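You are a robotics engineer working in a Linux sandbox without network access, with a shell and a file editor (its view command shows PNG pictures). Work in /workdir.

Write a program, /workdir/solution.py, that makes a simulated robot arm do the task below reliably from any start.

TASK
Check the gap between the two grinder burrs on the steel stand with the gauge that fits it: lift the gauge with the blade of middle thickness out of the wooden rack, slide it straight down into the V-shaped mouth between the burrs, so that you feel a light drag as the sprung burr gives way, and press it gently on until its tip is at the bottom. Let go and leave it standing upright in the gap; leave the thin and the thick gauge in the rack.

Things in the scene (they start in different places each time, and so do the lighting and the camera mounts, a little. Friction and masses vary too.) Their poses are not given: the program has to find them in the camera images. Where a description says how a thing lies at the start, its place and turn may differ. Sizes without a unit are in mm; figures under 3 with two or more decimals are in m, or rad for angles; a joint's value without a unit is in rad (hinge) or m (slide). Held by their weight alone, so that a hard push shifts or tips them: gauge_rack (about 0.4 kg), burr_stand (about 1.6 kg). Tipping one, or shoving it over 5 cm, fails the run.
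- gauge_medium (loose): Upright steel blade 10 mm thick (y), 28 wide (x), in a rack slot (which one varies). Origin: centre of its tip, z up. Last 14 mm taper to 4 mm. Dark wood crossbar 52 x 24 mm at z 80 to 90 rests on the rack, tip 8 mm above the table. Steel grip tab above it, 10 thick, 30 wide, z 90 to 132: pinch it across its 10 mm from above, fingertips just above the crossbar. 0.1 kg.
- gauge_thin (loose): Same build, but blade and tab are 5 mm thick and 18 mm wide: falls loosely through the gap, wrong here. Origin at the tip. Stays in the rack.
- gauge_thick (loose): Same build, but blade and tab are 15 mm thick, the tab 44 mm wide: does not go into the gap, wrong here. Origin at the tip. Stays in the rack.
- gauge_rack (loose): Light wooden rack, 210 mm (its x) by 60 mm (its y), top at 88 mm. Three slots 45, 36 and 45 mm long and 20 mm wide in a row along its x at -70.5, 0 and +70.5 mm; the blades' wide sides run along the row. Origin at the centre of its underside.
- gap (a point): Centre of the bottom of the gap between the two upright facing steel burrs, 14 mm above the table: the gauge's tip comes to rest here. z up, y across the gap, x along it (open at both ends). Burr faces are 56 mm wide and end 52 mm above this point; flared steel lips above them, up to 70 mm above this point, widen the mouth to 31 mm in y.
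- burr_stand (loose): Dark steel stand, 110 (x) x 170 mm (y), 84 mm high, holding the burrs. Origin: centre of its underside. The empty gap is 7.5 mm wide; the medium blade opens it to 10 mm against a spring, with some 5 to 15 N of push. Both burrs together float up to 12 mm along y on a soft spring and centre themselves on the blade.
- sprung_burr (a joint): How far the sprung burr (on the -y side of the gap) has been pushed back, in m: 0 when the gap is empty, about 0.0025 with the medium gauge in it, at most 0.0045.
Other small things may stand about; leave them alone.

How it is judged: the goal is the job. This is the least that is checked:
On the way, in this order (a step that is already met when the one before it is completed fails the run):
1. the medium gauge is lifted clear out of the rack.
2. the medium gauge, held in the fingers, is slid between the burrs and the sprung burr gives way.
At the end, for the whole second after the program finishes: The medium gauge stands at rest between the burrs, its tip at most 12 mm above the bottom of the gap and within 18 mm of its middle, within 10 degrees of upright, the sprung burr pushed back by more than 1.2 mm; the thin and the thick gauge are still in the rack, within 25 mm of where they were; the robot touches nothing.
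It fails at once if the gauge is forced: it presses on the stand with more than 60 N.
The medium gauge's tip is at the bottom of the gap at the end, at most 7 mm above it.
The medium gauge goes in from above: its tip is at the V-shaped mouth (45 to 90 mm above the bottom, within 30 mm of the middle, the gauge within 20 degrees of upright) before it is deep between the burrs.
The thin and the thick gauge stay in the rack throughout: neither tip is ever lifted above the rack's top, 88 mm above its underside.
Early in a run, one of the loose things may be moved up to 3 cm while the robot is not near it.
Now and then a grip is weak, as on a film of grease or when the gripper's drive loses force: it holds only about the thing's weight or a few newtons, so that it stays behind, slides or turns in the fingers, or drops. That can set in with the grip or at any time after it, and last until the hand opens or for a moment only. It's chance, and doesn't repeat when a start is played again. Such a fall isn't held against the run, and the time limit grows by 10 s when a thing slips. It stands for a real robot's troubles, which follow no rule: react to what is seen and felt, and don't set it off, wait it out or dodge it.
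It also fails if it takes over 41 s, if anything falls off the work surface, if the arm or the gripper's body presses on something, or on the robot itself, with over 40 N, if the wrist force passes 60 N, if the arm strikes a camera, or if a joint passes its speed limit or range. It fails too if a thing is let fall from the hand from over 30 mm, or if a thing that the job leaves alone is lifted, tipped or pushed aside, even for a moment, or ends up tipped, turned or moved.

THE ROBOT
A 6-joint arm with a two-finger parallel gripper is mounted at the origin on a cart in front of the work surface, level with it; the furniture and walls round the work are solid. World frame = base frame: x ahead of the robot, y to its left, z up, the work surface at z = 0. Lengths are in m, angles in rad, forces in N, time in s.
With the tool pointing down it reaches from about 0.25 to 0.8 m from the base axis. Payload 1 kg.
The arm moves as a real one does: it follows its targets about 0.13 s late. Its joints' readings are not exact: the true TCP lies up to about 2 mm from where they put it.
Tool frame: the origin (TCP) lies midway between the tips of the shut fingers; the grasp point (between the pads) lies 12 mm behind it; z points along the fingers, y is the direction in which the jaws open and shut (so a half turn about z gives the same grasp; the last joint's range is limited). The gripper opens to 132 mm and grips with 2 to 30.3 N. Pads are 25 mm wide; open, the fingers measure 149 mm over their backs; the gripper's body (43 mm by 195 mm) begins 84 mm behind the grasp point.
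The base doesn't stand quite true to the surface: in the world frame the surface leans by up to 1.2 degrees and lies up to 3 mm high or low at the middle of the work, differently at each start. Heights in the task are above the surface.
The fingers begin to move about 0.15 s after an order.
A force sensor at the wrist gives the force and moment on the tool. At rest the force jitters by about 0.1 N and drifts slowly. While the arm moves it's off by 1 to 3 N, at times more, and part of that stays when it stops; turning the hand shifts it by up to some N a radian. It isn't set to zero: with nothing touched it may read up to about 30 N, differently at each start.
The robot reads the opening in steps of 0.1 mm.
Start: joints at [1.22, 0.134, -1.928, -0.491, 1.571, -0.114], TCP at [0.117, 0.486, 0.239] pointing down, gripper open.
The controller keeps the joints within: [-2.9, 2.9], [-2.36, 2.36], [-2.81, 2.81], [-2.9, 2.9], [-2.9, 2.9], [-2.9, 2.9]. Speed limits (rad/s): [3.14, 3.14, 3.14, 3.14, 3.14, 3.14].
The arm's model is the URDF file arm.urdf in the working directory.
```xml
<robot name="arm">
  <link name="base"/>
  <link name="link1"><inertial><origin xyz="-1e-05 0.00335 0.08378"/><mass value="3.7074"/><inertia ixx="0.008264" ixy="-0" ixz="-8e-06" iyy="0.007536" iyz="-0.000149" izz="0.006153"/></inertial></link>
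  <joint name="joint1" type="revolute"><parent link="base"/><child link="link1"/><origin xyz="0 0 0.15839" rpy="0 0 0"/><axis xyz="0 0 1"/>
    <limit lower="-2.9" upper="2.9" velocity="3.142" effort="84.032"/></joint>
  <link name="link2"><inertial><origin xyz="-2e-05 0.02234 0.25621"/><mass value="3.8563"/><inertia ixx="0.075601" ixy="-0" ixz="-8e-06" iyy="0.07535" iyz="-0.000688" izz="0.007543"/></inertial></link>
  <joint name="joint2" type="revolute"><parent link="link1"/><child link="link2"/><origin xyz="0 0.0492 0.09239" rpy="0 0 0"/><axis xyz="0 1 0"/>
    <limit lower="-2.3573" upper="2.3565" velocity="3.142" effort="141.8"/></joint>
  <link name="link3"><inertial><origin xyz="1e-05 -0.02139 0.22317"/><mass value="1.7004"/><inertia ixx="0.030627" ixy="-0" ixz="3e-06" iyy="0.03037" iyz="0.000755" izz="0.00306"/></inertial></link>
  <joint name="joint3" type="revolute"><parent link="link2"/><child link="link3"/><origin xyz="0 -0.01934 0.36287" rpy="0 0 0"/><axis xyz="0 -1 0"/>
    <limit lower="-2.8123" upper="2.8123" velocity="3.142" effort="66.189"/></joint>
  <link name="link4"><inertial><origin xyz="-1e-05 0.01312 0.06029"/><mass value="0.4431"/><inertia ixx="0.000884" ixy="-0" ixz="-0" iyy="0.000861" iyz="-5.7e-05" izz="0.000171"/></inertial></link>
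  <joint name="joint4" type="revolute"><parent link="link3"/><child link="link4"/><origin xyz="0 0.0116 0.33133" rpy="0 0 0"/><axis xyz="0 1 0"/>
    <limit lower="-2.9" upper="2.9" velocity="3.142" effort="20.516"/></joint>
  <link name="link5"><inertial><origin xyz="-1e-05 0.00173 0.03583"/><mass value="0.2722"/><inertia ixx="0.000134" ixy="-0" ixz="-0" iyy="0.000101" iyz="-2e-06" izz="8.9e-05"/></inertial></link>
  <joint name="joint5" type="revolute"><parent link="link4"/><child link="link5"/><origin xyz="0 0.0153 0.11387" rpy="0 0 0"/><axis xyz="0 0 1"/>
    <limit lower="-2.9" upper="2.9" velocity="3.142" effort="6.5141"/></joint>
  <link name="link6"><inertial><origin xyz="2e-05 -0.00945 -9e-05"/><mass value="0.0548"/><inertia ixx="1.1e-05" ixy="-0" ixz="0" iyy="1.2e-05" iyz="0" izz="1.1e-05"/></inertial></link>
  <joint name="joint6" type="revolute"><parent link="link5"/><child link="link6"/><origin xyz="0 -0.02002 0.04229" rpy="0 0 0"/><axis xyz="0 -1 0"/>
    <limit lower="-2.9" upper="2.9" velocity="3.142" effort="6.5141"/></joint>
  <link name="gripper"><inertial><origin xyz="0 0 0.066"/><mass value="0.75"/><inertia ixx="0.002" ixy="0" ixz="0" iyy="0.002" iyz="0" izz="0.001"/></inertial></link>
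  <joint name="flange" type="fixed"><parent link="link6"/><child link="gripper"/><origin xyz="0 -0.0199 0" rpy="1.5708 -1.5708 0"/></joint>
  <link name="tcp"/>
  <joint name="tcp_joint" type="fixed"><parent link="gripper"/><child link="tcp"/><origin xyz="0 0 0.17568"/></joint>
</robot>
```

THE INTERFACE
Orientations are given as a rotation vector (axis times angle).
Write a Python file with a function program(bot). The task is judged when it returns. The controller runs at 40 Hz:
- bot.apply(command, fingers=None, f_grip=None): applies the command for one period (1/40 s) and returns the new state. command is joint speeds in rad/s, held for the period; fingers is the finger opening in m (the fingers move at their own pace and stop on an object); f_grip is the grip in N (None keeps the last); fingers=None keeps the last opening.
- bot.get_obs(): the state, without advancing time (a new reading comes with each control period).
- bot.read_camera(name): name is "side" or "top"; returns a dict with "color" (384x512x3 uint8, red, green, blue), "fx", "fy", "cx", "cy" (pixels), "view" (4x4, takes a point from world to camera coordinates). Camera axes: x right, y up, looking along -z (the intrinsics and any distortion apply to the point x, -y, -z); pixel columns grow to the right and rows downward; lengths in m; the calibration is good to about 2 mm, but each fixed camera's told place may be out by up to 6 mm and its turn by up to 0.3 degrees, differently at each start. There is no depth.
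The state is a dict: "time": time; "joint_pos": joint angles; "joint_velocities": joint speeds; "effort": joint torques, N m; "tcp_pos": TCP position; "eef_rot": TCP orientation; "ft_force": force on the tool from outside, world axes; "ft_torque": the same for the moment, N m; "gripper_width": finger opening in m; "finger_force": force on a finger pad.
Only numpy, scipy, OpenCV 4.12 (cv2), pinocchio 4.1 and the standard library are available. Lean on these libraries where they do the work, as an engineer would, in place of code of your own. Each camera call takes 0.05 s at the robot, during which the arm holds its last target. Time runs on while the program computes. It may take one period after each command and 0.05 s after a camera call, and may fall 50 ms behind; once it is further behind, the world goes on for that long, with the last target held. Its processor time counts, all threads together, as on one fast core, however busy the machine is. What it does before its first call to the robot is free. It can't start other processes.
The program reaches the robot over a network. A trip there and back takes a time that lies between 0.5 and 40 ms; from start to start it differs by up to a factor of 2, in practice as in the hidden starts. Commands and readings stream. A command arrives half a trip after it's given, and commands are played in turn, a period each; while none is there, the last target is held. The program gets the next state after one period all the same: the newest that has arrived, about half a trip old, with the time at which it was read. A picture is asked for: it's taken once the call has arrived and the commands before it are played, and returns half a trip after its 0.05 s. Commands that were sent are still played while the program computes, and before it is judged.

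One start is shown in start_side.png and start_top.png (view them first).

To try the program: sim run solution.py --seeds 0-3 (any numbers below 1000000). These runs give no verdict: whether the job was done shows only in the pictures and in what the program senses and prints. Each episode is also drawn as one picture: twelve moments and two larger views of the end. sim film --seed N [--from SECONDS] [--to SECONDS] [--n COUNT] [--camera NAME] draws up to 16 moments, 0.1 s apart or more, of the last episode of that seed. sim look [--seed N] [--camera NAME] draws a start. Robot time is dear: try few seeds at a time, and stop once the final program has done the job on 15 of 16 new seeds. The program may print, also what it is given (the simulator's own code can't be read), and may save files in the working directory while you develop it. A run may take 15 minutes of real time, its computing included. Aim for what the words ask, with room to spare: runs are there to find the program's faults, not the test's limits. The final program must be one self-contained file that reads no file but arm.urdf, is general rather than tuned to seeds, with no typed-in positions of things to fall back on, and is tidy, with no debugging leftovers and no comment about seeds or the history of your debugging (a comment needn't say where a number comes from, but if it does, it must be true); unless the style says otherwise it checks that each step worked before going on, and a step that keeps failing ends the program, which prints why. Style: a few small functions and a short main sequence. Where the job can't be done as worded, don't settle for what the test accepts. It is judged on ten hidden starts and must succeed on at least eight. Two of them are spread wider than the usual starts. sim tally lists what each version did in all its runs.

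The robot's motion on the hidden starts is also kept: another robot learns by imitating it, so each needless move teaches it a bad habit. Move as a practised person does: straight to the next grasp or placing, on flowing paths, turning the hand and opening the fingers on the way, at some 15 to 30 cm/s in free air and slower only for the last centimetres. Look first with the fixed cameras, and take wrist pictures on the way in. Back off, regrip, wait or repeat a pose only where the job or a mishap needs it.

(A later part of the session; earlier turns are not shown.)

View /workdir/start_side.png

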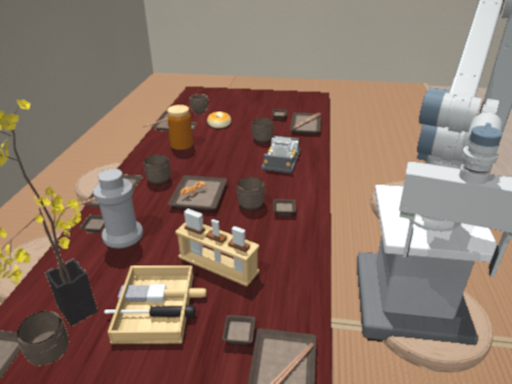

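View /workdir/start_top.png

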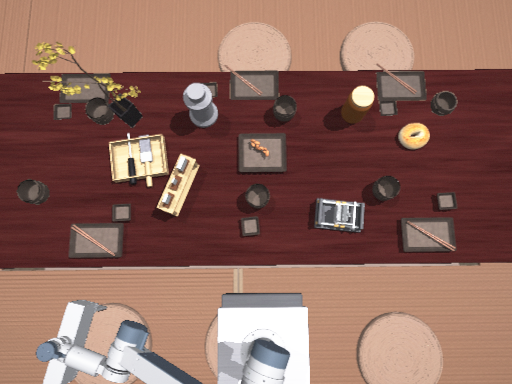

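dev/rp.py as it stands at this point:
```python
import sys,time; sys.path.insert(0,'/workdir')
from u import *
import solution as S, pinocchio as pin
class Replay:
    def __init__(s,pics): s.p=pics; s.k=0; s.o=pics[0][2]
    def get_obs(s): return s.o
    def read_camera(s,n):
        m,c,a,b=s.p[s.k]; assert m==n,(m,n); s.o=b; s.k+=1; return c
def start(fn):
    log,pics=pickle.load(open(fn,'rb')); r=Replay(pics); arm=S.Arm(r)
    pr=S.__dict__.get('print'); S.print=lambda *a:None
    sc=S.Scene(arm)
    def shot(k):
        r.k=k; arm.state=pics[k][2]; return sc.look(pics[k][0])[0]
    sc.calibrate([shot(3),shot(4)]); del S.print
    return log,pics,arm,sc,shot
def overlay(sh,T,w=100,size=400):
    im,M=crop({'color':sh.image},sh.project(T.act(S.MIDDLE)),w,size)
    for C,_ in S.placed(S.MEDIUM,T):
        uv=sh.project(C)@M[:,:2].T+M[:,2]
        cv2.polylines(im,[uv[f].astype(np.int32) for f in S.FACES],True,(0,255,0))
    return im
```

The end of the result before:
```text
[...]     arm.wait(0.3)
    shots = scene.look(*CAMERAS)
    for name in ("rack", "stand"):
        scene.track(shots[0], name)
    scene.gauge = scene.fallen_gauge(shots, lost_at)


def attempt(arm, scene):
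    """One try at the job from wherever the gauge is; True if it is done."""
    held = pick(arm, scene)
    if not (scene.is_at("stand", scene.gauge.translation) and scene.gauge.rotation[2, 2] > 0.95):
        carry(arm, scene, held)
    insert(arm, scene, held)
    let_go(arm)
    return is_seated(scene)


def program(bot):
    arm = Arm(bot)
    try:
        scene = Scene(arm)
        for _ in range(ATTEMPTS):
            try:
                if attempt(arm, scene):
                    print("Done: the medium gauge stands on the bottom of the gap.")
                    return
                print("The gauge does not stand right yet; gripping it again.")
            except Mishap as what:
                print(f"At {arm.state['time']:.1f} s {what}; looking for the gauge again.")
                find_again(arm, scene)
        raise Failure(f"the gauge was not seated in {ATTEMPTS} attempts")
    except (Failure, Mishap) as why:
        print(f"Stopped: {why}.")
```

```bash
cd /workdir && sim run solution.py --seeds 100-105
```

```text
seed 100: ran (10.62 s, 0.52 s of it while the program computed)
  peaks (forces smoothed over 0.04 s; joint_speed as a share of its limit): {'wrist_N': 9.35, 'joint_speed': 0.2}
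  printed:
    The blade went in against 4.2 N and stopped at a height of -2.3 mm.
    The gauge is seen with its tip -1.3 mm above the bottom, 0.8 mm off the middle, leaning 2.4 degrees.
    Done: the medium gauge stands on the bottom of the gap.
seed 101: ran (11.27 s, 0.91 s of it while the program computed)
  peaks (forces smoothed over 0.04 s; joint_speed as a share of its limit): {'wrist_N': 8.6, 'joint_speed': 0.21}
  printed:
    The blade went in against 7.1 N and stopped at a height of -2.3 mm.
    The gauge is seen with its tip -1.5 mm above the bottom, 0.4 mm off the middle, leaning 1.2 degrees.
    Done: the medium gauge stands on the bottom of the gap.
seed 102: ran (11.33 s, 0.62 s of it while the program computed)
  peaks (forces smoothed over 0.04 s; joint_speed as a share of its limit): {'wrist_N': 14.1, 'joint_speed': 0.22}
  printed:
    The blade went in against 4.6 N and stopped at a height of -4.1 mm.
    The gauge is seen with its tip -2.0 mm above the bottom, 2.6 mm off the middle, leaning 0.7 degrees.
    Done: the medium gauge stands on the bottom of the gap.
seed 103: ran (10.69 s, 0.72 s of it while the program computed)
  peaks (forces smoothed over 0.04 s; joint_speed as a share of its limit): {'wrist_N': 10.18, 'joint_speed': 0.24}
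  printed:
    The blade went in against 8.7 N and stopped at a height of -1.0 mm.
    The gauge is seen with its tip -1.5 mm above the bottom, 0.3 mm off the middle, leaning 0.5 degrees.
    Done: the medium gauge stands on the bottom of the gap.
seed 104: ran (10.84 s, 0.93 s of it while the program computed)
  peaks (forces smoothed over 0.04 s; joint_speed as a share of its limit): {'wrist_N': 11.86, 'joint_speed': 0.3}
  printed:
    The blade went in against 6.3 N and stopped at a height of -3.8 mm.
    The gauge is seen with its tip -2.0 mm above the bottom, 3.7 mm off the middle, leaning 0.7 degrees.
    Done: the medium gauge stands on the bottom of the gap.
seed 105: ran (10.1 s, 0.61 s of it while the program computed)
  peaks (forces smoothed over 0.04 s; joint_speed as a share of its limit): {'wrist_N': 12.92, 'joint_speed': 0.23}
  printed:
    The blade went in against 5.0 N and stopped at a height of -0.4 mm.
    The gauge is seen with its tip 0.6 mm above the bottom, 5.3 mm off the middle, leaning 4.3 degrees.
    Done: the medium gauge stands on the bottom of the gap.
seed 100 drawn, picture: /workdir/pics/film_57_100.png
seed 101 drawn, picture: /workdir/pics/film_57_101.png
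seed 102 drawn, picture: /workdir/pics/film_57_102.png
seed 103 drawn, picture: /workdir/pics/film_57_103.png
seed 104 drawn, picture: /workdir/pics/film_57_104.png
seed 105 drawn, picture: /workdir/pics/film_57_105.png
6 run
```

```bash
cd /workdir && sim run solution.py --seeds 106-115
```

```text
seed 106: ran (10.12 s, 0.62 s of it while the program computed)
  peaks (forces smoothed over 0.04 s; joint_speed as a share of its limit): {'wrist_N': 10.89, 'joint_speed': 0.3}
  printed:
    The blade went in against 8.5 N and stopped at a height of -2.3 mm.
    The gauge is seen with its tip -1.1 mm above the bottom, 0.2 mm off the middle, leaning 0.8 degrees.
    Done: the medium gauge stands on the bottom of the gap.
seed 107: ran (10.75 s, 0.64 s of it while the program computed)
  peaks (forces smoothed over 0.04 s; joint_speed as a share of its limit): {'wrist_N': 13.63, 'joint_speed': 0.23}
  printed:
    The blade went in against 5.3 N and stopped at a height of -2.7 mm.
    The gauge is seen with its tip 0.1 mm above the bottom, 3.8 mm off the middle, leaning 0.2 degrees.
    Done: the medium gauge stands on the bottom of the gap.
seed 108: ran (10.42 s, 0.83 s of it while the program computed)
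  peaks (forces smoothed over 0.04 s; joint_speed as a share of its limit): {'wrist_N': 10.32, 'joint_speed': 0.23}
  printed:
    The blade went in against 5.9 N and stopped at a height of 1.2 mm.
    The gauge is seen with its tip -1.5 mm above the bottom, 7.7 mm off the middle, leaning 4.2 degrees.
    Done: the medium gauge stands on the bottom of the gap.
seed 109: ran (10.18 s, 0.74 s of it while the program computed)
  peaks (forces smoothed over 0.04 s; joint_speed as a share of its limit): {'wrist_N': 13.22, 'joint_speed': 0.28}
  printed:
    The blade went in against 6.9 N and stopped at a height of 0.3 mm.
    The gauge is seen with its tip -0.2 mm above the bottom, 7.0 mm off the middle, leaning 2.9 degrees.
    Done: the medium gauge stands on the bottom of the gap.
seed 110: ran (11.34 s, 0.81 s of it while the program computed)
  peaks (forces smoothed over 0.04 s; joint_speed as a share of its limit): {'wrist_N': 10.78, 'joint_speed': 0.18}
  printed:
    The blade went in against 7.7 N and stopped at a height of -3.4 mm.
    The gauge is seen with its tip -1.5 mm above the bottom, 4.0 mm off the middle, leaning 1.2 degrees.
    Done: the medium gauge stands on the bottom of the gap.
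seed 111: ran (10.84 s, 0.75 s of it while the program computed)
  peaks (forces smoothed over 0.04 s; joint_speed as a share of its limit): {'wrist_N': 9.1, 'joint_speed': 0.19}
  printed:
    The blade went in against 5.9 N and stopped at a height of -0.1 mm.
    The gauge is seen with its tip 0.4 mm above the bottom, 4.1 mm off the middle, leaning 2.2 degrees.
    Done: the medium gauge stands on the bottom of the gap.
seed 112: ran (10.4 s, 0.78 s of it while the program computed)
  peaks (forces smoothed over 0.04 s; joint_speed as a share of its limit): {'wrist_N': 13.66, 'joint_speed': 0.35}
  printed:
    The blade went in against 8.1 N and stopped at a height of -2.2 mm.
    The gauge is seen with its tip -4.0 mm above the bottom, 2.7 mm off the middle, leaning 1.5 degrees.
    Done: the medium gauge stands on the bottom of the gap.
seed 113: ran (10.54 s, 0.7 s of it while the program computed)
  peaks (forces smoothed over 0.04 s; joint_speed as a share of its limit): {'wrist_N': 10.72, 'joint_speed': 0.28}
  printed:
    The blade went in against 5.1 N and stopped at a height of -0.4 mm.
    The gauge is seen with its tip -2.0 mm above the bottom, 1.0 mm off the middle, leaning 0.5 degrees.
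    Done: the medium gauge stands on the bottom of the gap.
seed 114: ran (10.56 s, 0.67 s of it while the program computed)
  peaks (forces smoothed over 0.04 s; joint_speed as a share of its limit): {'wrist_N': 9.55, 'joint_speed': 0.31}
  printed:
    The blade went in against 5.4 N and stopped at a height of -0.1 mm.
    The gauge is seen with its tip 0.3 mm above the bottom, 2.3 mm off the middle, leaning 0.7 degrees.
    Done: the medium gauge stands on the bottom of the gap.
seed 115: ran (10.66 s, 0.65 s of it while the program computed)
  peaks (forces smoothed over 0.04 s; joint_speed as a share of its limit): {'wrist_N': 8.88, 'joint_speed': 0.24}
  printed:
    The blade went in against 8.5 N and stopped at a height of 1.3 mm.
    The gauge is seen with its tip 0.4 mm above the bottom, 1.2 mm off the middle, leaning 1.3 degrees.
    Done: the medium gauge stands on the bottom of the gap.
seed 106 drawn, picture: /workdir/pics/film_67_106.png
seed 107 drawn, picture: /workdir/pics/film_67_107.png
seed 108 drawn, picture: /workdir/pics/film_67_108.png
seed 109 drawn, picture: /workdir/pics/film_67_109.png
seed 110 drawn, picture: /workdir/pics/film_67_110.png
seed 111 drawn, picture: /workdir/pics/film_67_111.png
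seed 112 drawn, picture: /workdir/pics/film_67_112.png
seed 113 drawn, picture: /workdir/pics/film_67_113.png
seed 114 drawn, picture: /workdir/pics/film_67_114.png
seed 115 drawn, picture: /workdir/pics/film_67_115.png
10 run
```

```bash
cd /workdir && python - <<'E'
import cv2,glob,numpy as np
T=[]
for s in range(100,116):
    im=cv2.imread(glob.glob(f'pics/film_*_{s}.png')[0])[675:,600:]
    t=cv2.resize(im[110:350,150:450],None,fx=2.1,fy=2.1,interpolation=cv2.INTER_CUBIC); cv2.putText(t,str(s),(5,22),0,.8,(0,255,255),2); T.append(t)
for k,(a,b) in enumerate(((0,6),(6,12),(12,16))):
    t=T[a:b]; n=len(t)//2
    cv2.imwrite(f'pics/end{k}.png',np.vstack([np.hstack(t[:n]),np.hstack(t[n:])]))
E
sim tally
```

View /workdir/pics/end0.png

View /workdir/pics/end1.png

View /workdir/pics/end2.png

```text
version 1, dev/grab.py: 2 runs, on seeds 0-1; peak wrist force 0 N, highest fall 0 mm, largest shift of a thing to be left alone 0 mm
version 2, dev/grab.py: 16 runs, on seeds 0-15; peak wrist force 0 N, highest fall 0 mm, largest shift of a thing to be left alone 0 mm
version 3, dev/hover.py: 4 runs, on seeds 0-3; peak wrist force 1 N, highest fall 0 mm, largest shift of a thing to be left alone 0 mm
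version 4, dev/wrap.py: 14 runs, on seeds 0-9,20-23; peak wrist force 28 N, highest fall 2 mm, largest shift of a thing to be left alone 23 mm
version 5, dev/drop.py: 15 runs, on seeds 10-19; peak wrist force 20 N, highest fall 203 mm, largest shift of a thing to be left alone 24 mm
version 6, solution.py as it stands: 16 runs, on seeds 100-115; peak wrist force 14 N, highest fall 0 mm, largest shift of a thing to be left alone 1 mm
```

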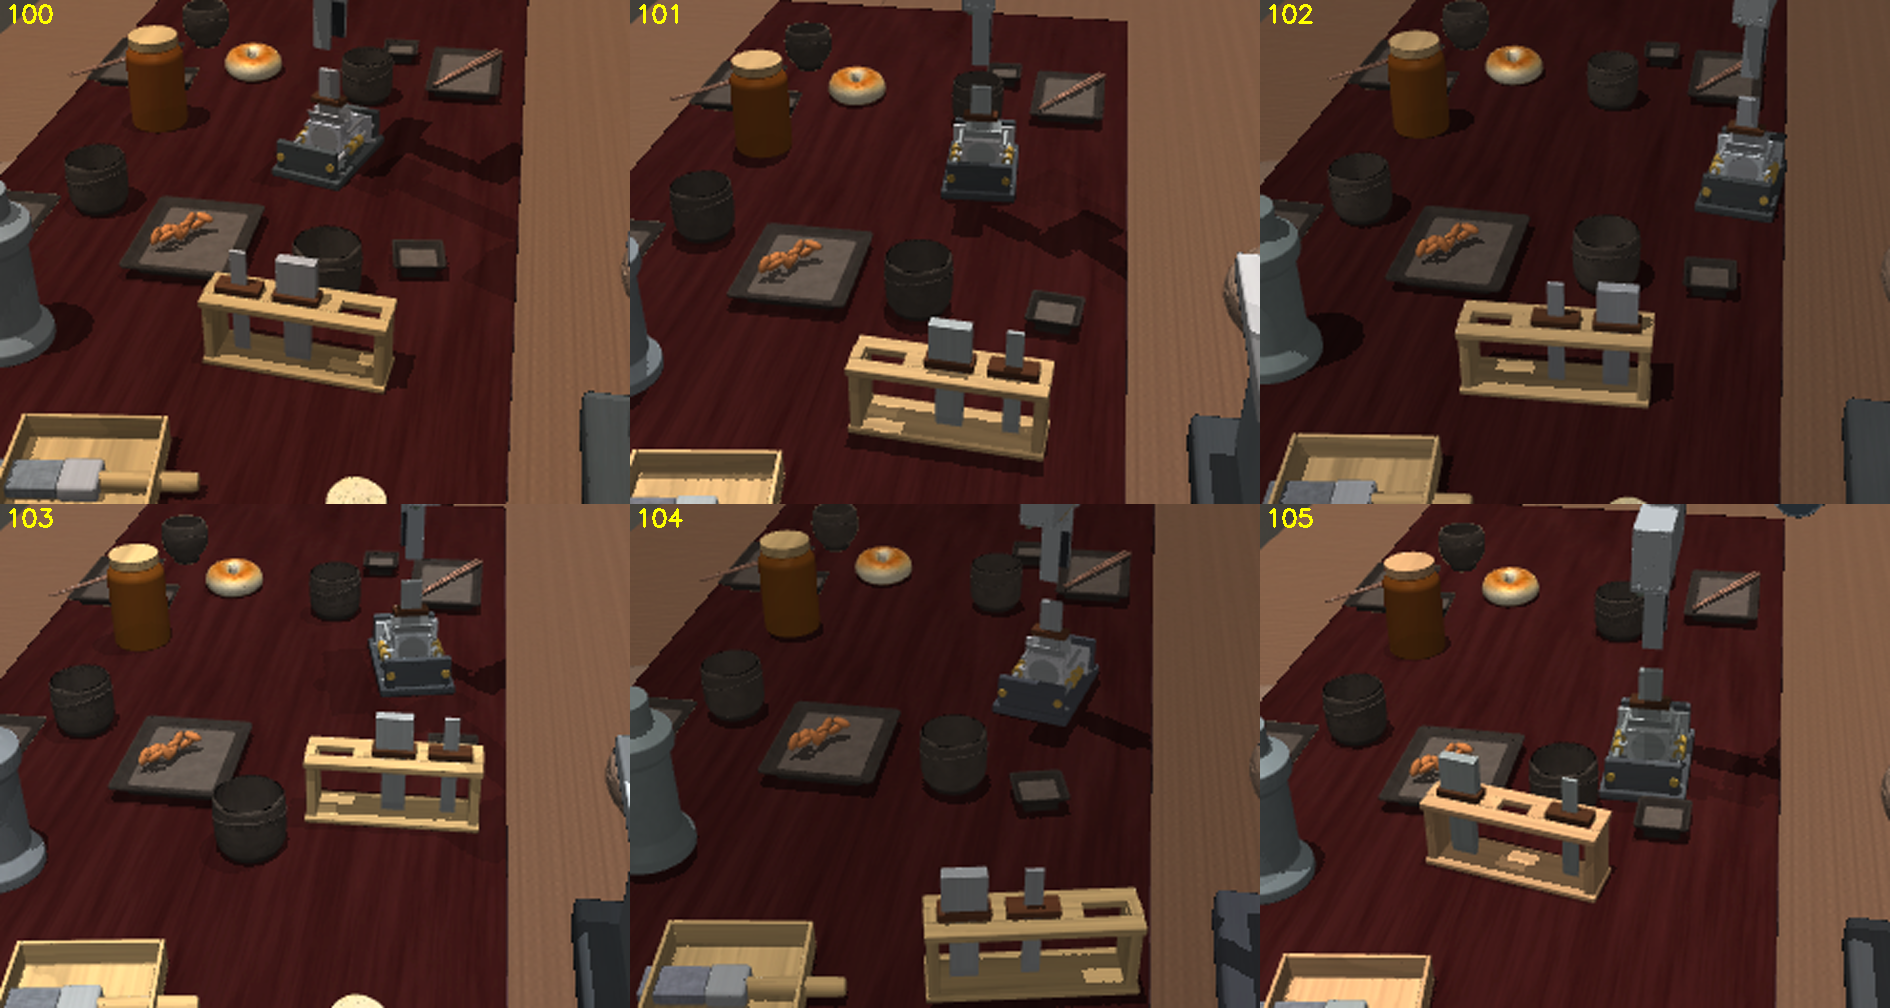

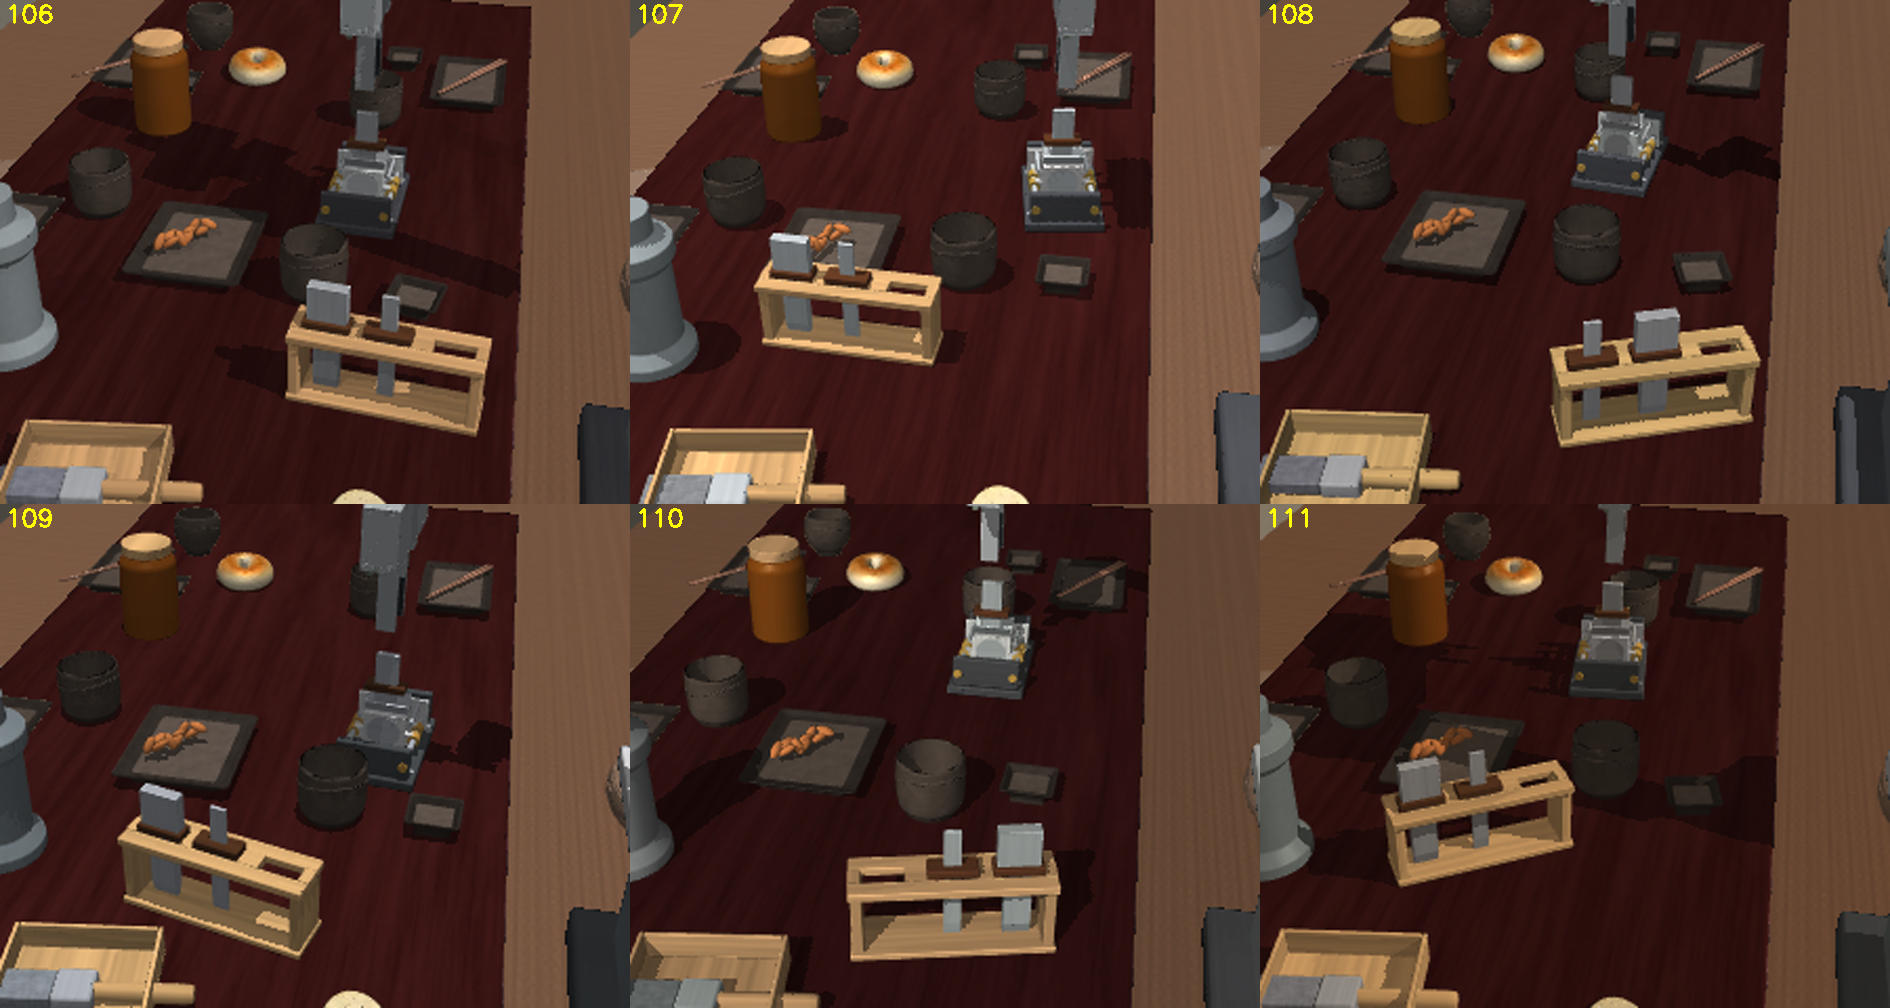

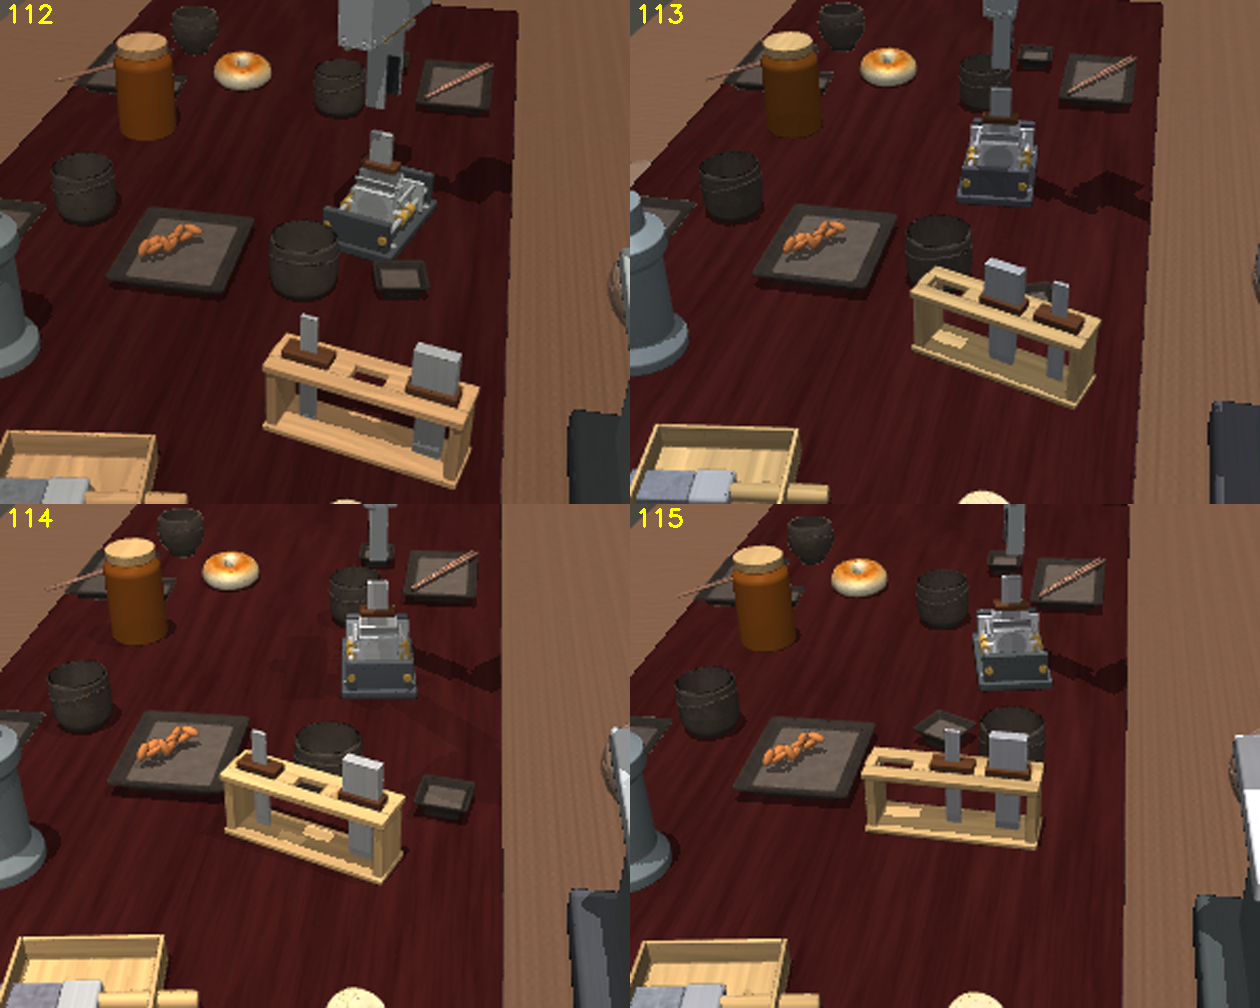

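```bash
cd /workdir/dev && cat > rec.py <<'E'
from rp import *
import glob
for fn in sorted(glob.glob('../data/d*.pkl')):
    log,pics,arm0,sc,shot=start(fn); saved=log[-1]
    if not saved: print(fn,'no search recorded'); continue
    sv=saved[0]; k=sv['k']
    class K:
        def __init__(s): s.q=pics[k-3][2]['joint_pos'].copy(); s.t=0; s.i=k-3; s.V=[]
        def get_obs(s): return dict(time=s.t,joint_pos=s.q.copy(),ft_force=np.zeros(3),gripper_width=.01,finger_force=30)
        def apply(s,c,fingers=None,f_grip=None): s.q=s.q+c/40; s.t+=.025; s.V.append(c); return s.get_obs()
        def read_camera(s,n):
            s.i+=1; assert pics[s.i-1][0]==n; return pics[s.i-1][1]
    b=K(); arm=sc.arm=S.Arm(b); sc.poses={n:pin.SE3(v) for n,v in sv['poses'].items()}
    try:
        S.find_again(arm,sc); g=sc.gauge.copy(); held=S.pick(arm,sc); sc.look=lambda *a:[None]; sc.track=lambda *a:False; S.carry(arm,sc,held)
        print(fn,'gauge',g.translation.round(3),'up',g.rotation[2,2].round(2),'vmax',np.abs(b.V).max().round(2),'t',round(b.t,1))
    except (S.Failure,S.Mishap) as e: print(fn,type(e).__name__,e)
E
python rec.py; cd ..; grep -n -i -e dbg -e seed -e 'open(' solution.py; grep -n '^import\|^from' solution.py; wc -l solution.py
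```

```text
7:from collections import deque
8:from copy import copy
9:from functools import cached_property
10:from itertools import compress, permutations, product
11:from math import comb
13:import cv2
14:import numpy as np
15:import pinocchio as pin
16:from scipy.ndimage import map_coordinates
17:from scipy.optimize import least_squares
18:from scipy.spatial.transform import Rotation
1004 solution.py
Traceback (most recent call last):
  File "/workdir/dev/rec.py", line 15, in <module>
    S.find_again(arm,sc); g=sc.gauge.copy(); held=S.pick(arm,sc); sc.look=lambda *a:[None]; sc.track=lambda *a:False; S.carry(arm,sc,held)
    ~~~~~~~~~~~~^^^^^^^^
  File "/workdir/solution.py", line 961, in find_again
    shot, = scene.look("side")
            ~~~~~~~~~~^^^^^^^^
  File "/workdir/solution.py", line 697, in look
    return [self.calibration.correct(self.arm.shoot(name)) for name in cameras]
                                     ~~~~~~~~~~~~~~^^^^^^
  File "/workdir/solution.py", line 661, in shoot
    before, camera = self.state, self.bot.read_camera(name)
                                 ~~~~~~~~~~~~~~~~~~~~^^^^^^
  File "/workdir/dev/rec.py", line 12, in read_camera
    s.i+=1; assert pics[s.i-1][0]==n; return pics[s.i-1][1]
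                   ^^^^^^^^^^^^^^^^^
AssertionError
```

```bash
cd /workdir/dev && python - <<'E'
s=open('rec.py').read()
s=s.replace("s.i+=1; assert pics[s.i-1][0]==n; return pics[s.i-1][1]","return [p for p in pics[:k] if p[0]==n][-1][1]")
open('rec.py','w').write(s)
E
python rec.py
```

```text
../data/d10.pkl gauge [0.555 0.33  0.014] up 1.0 vmax 0.52 t 4.4
../data/d11.pkl Mishap the fingers closed to 10.0 mm, not on the tab
../data/d12.pkl gauge [ 0.43  -0.236  0.057] up 0.86 vmax 1.58 t 4.5
../data/d13.pkl Mishap the fingers closed to 10.0 mm, not on the tab
../data/d14.pkl Failure the hand cannot get at the gauge and bring it to the gap
../data/d15.pkl Mishap the fingers closed to 10.0 mm, not on the tab
../data/d16.pkl gauge [ 0.498 -0.189  0.048] up 1.0 vmax 0.87 t 4.6
../data/d17.pkl Mishap the fingers closed to 10.0 mm, not on the tab
../data/d18.pkl gauge [ 0.476 -0.058  0.016] up 1.0 vmax 0.86 t 4.4
../data/d19.pkl no search recorded
```

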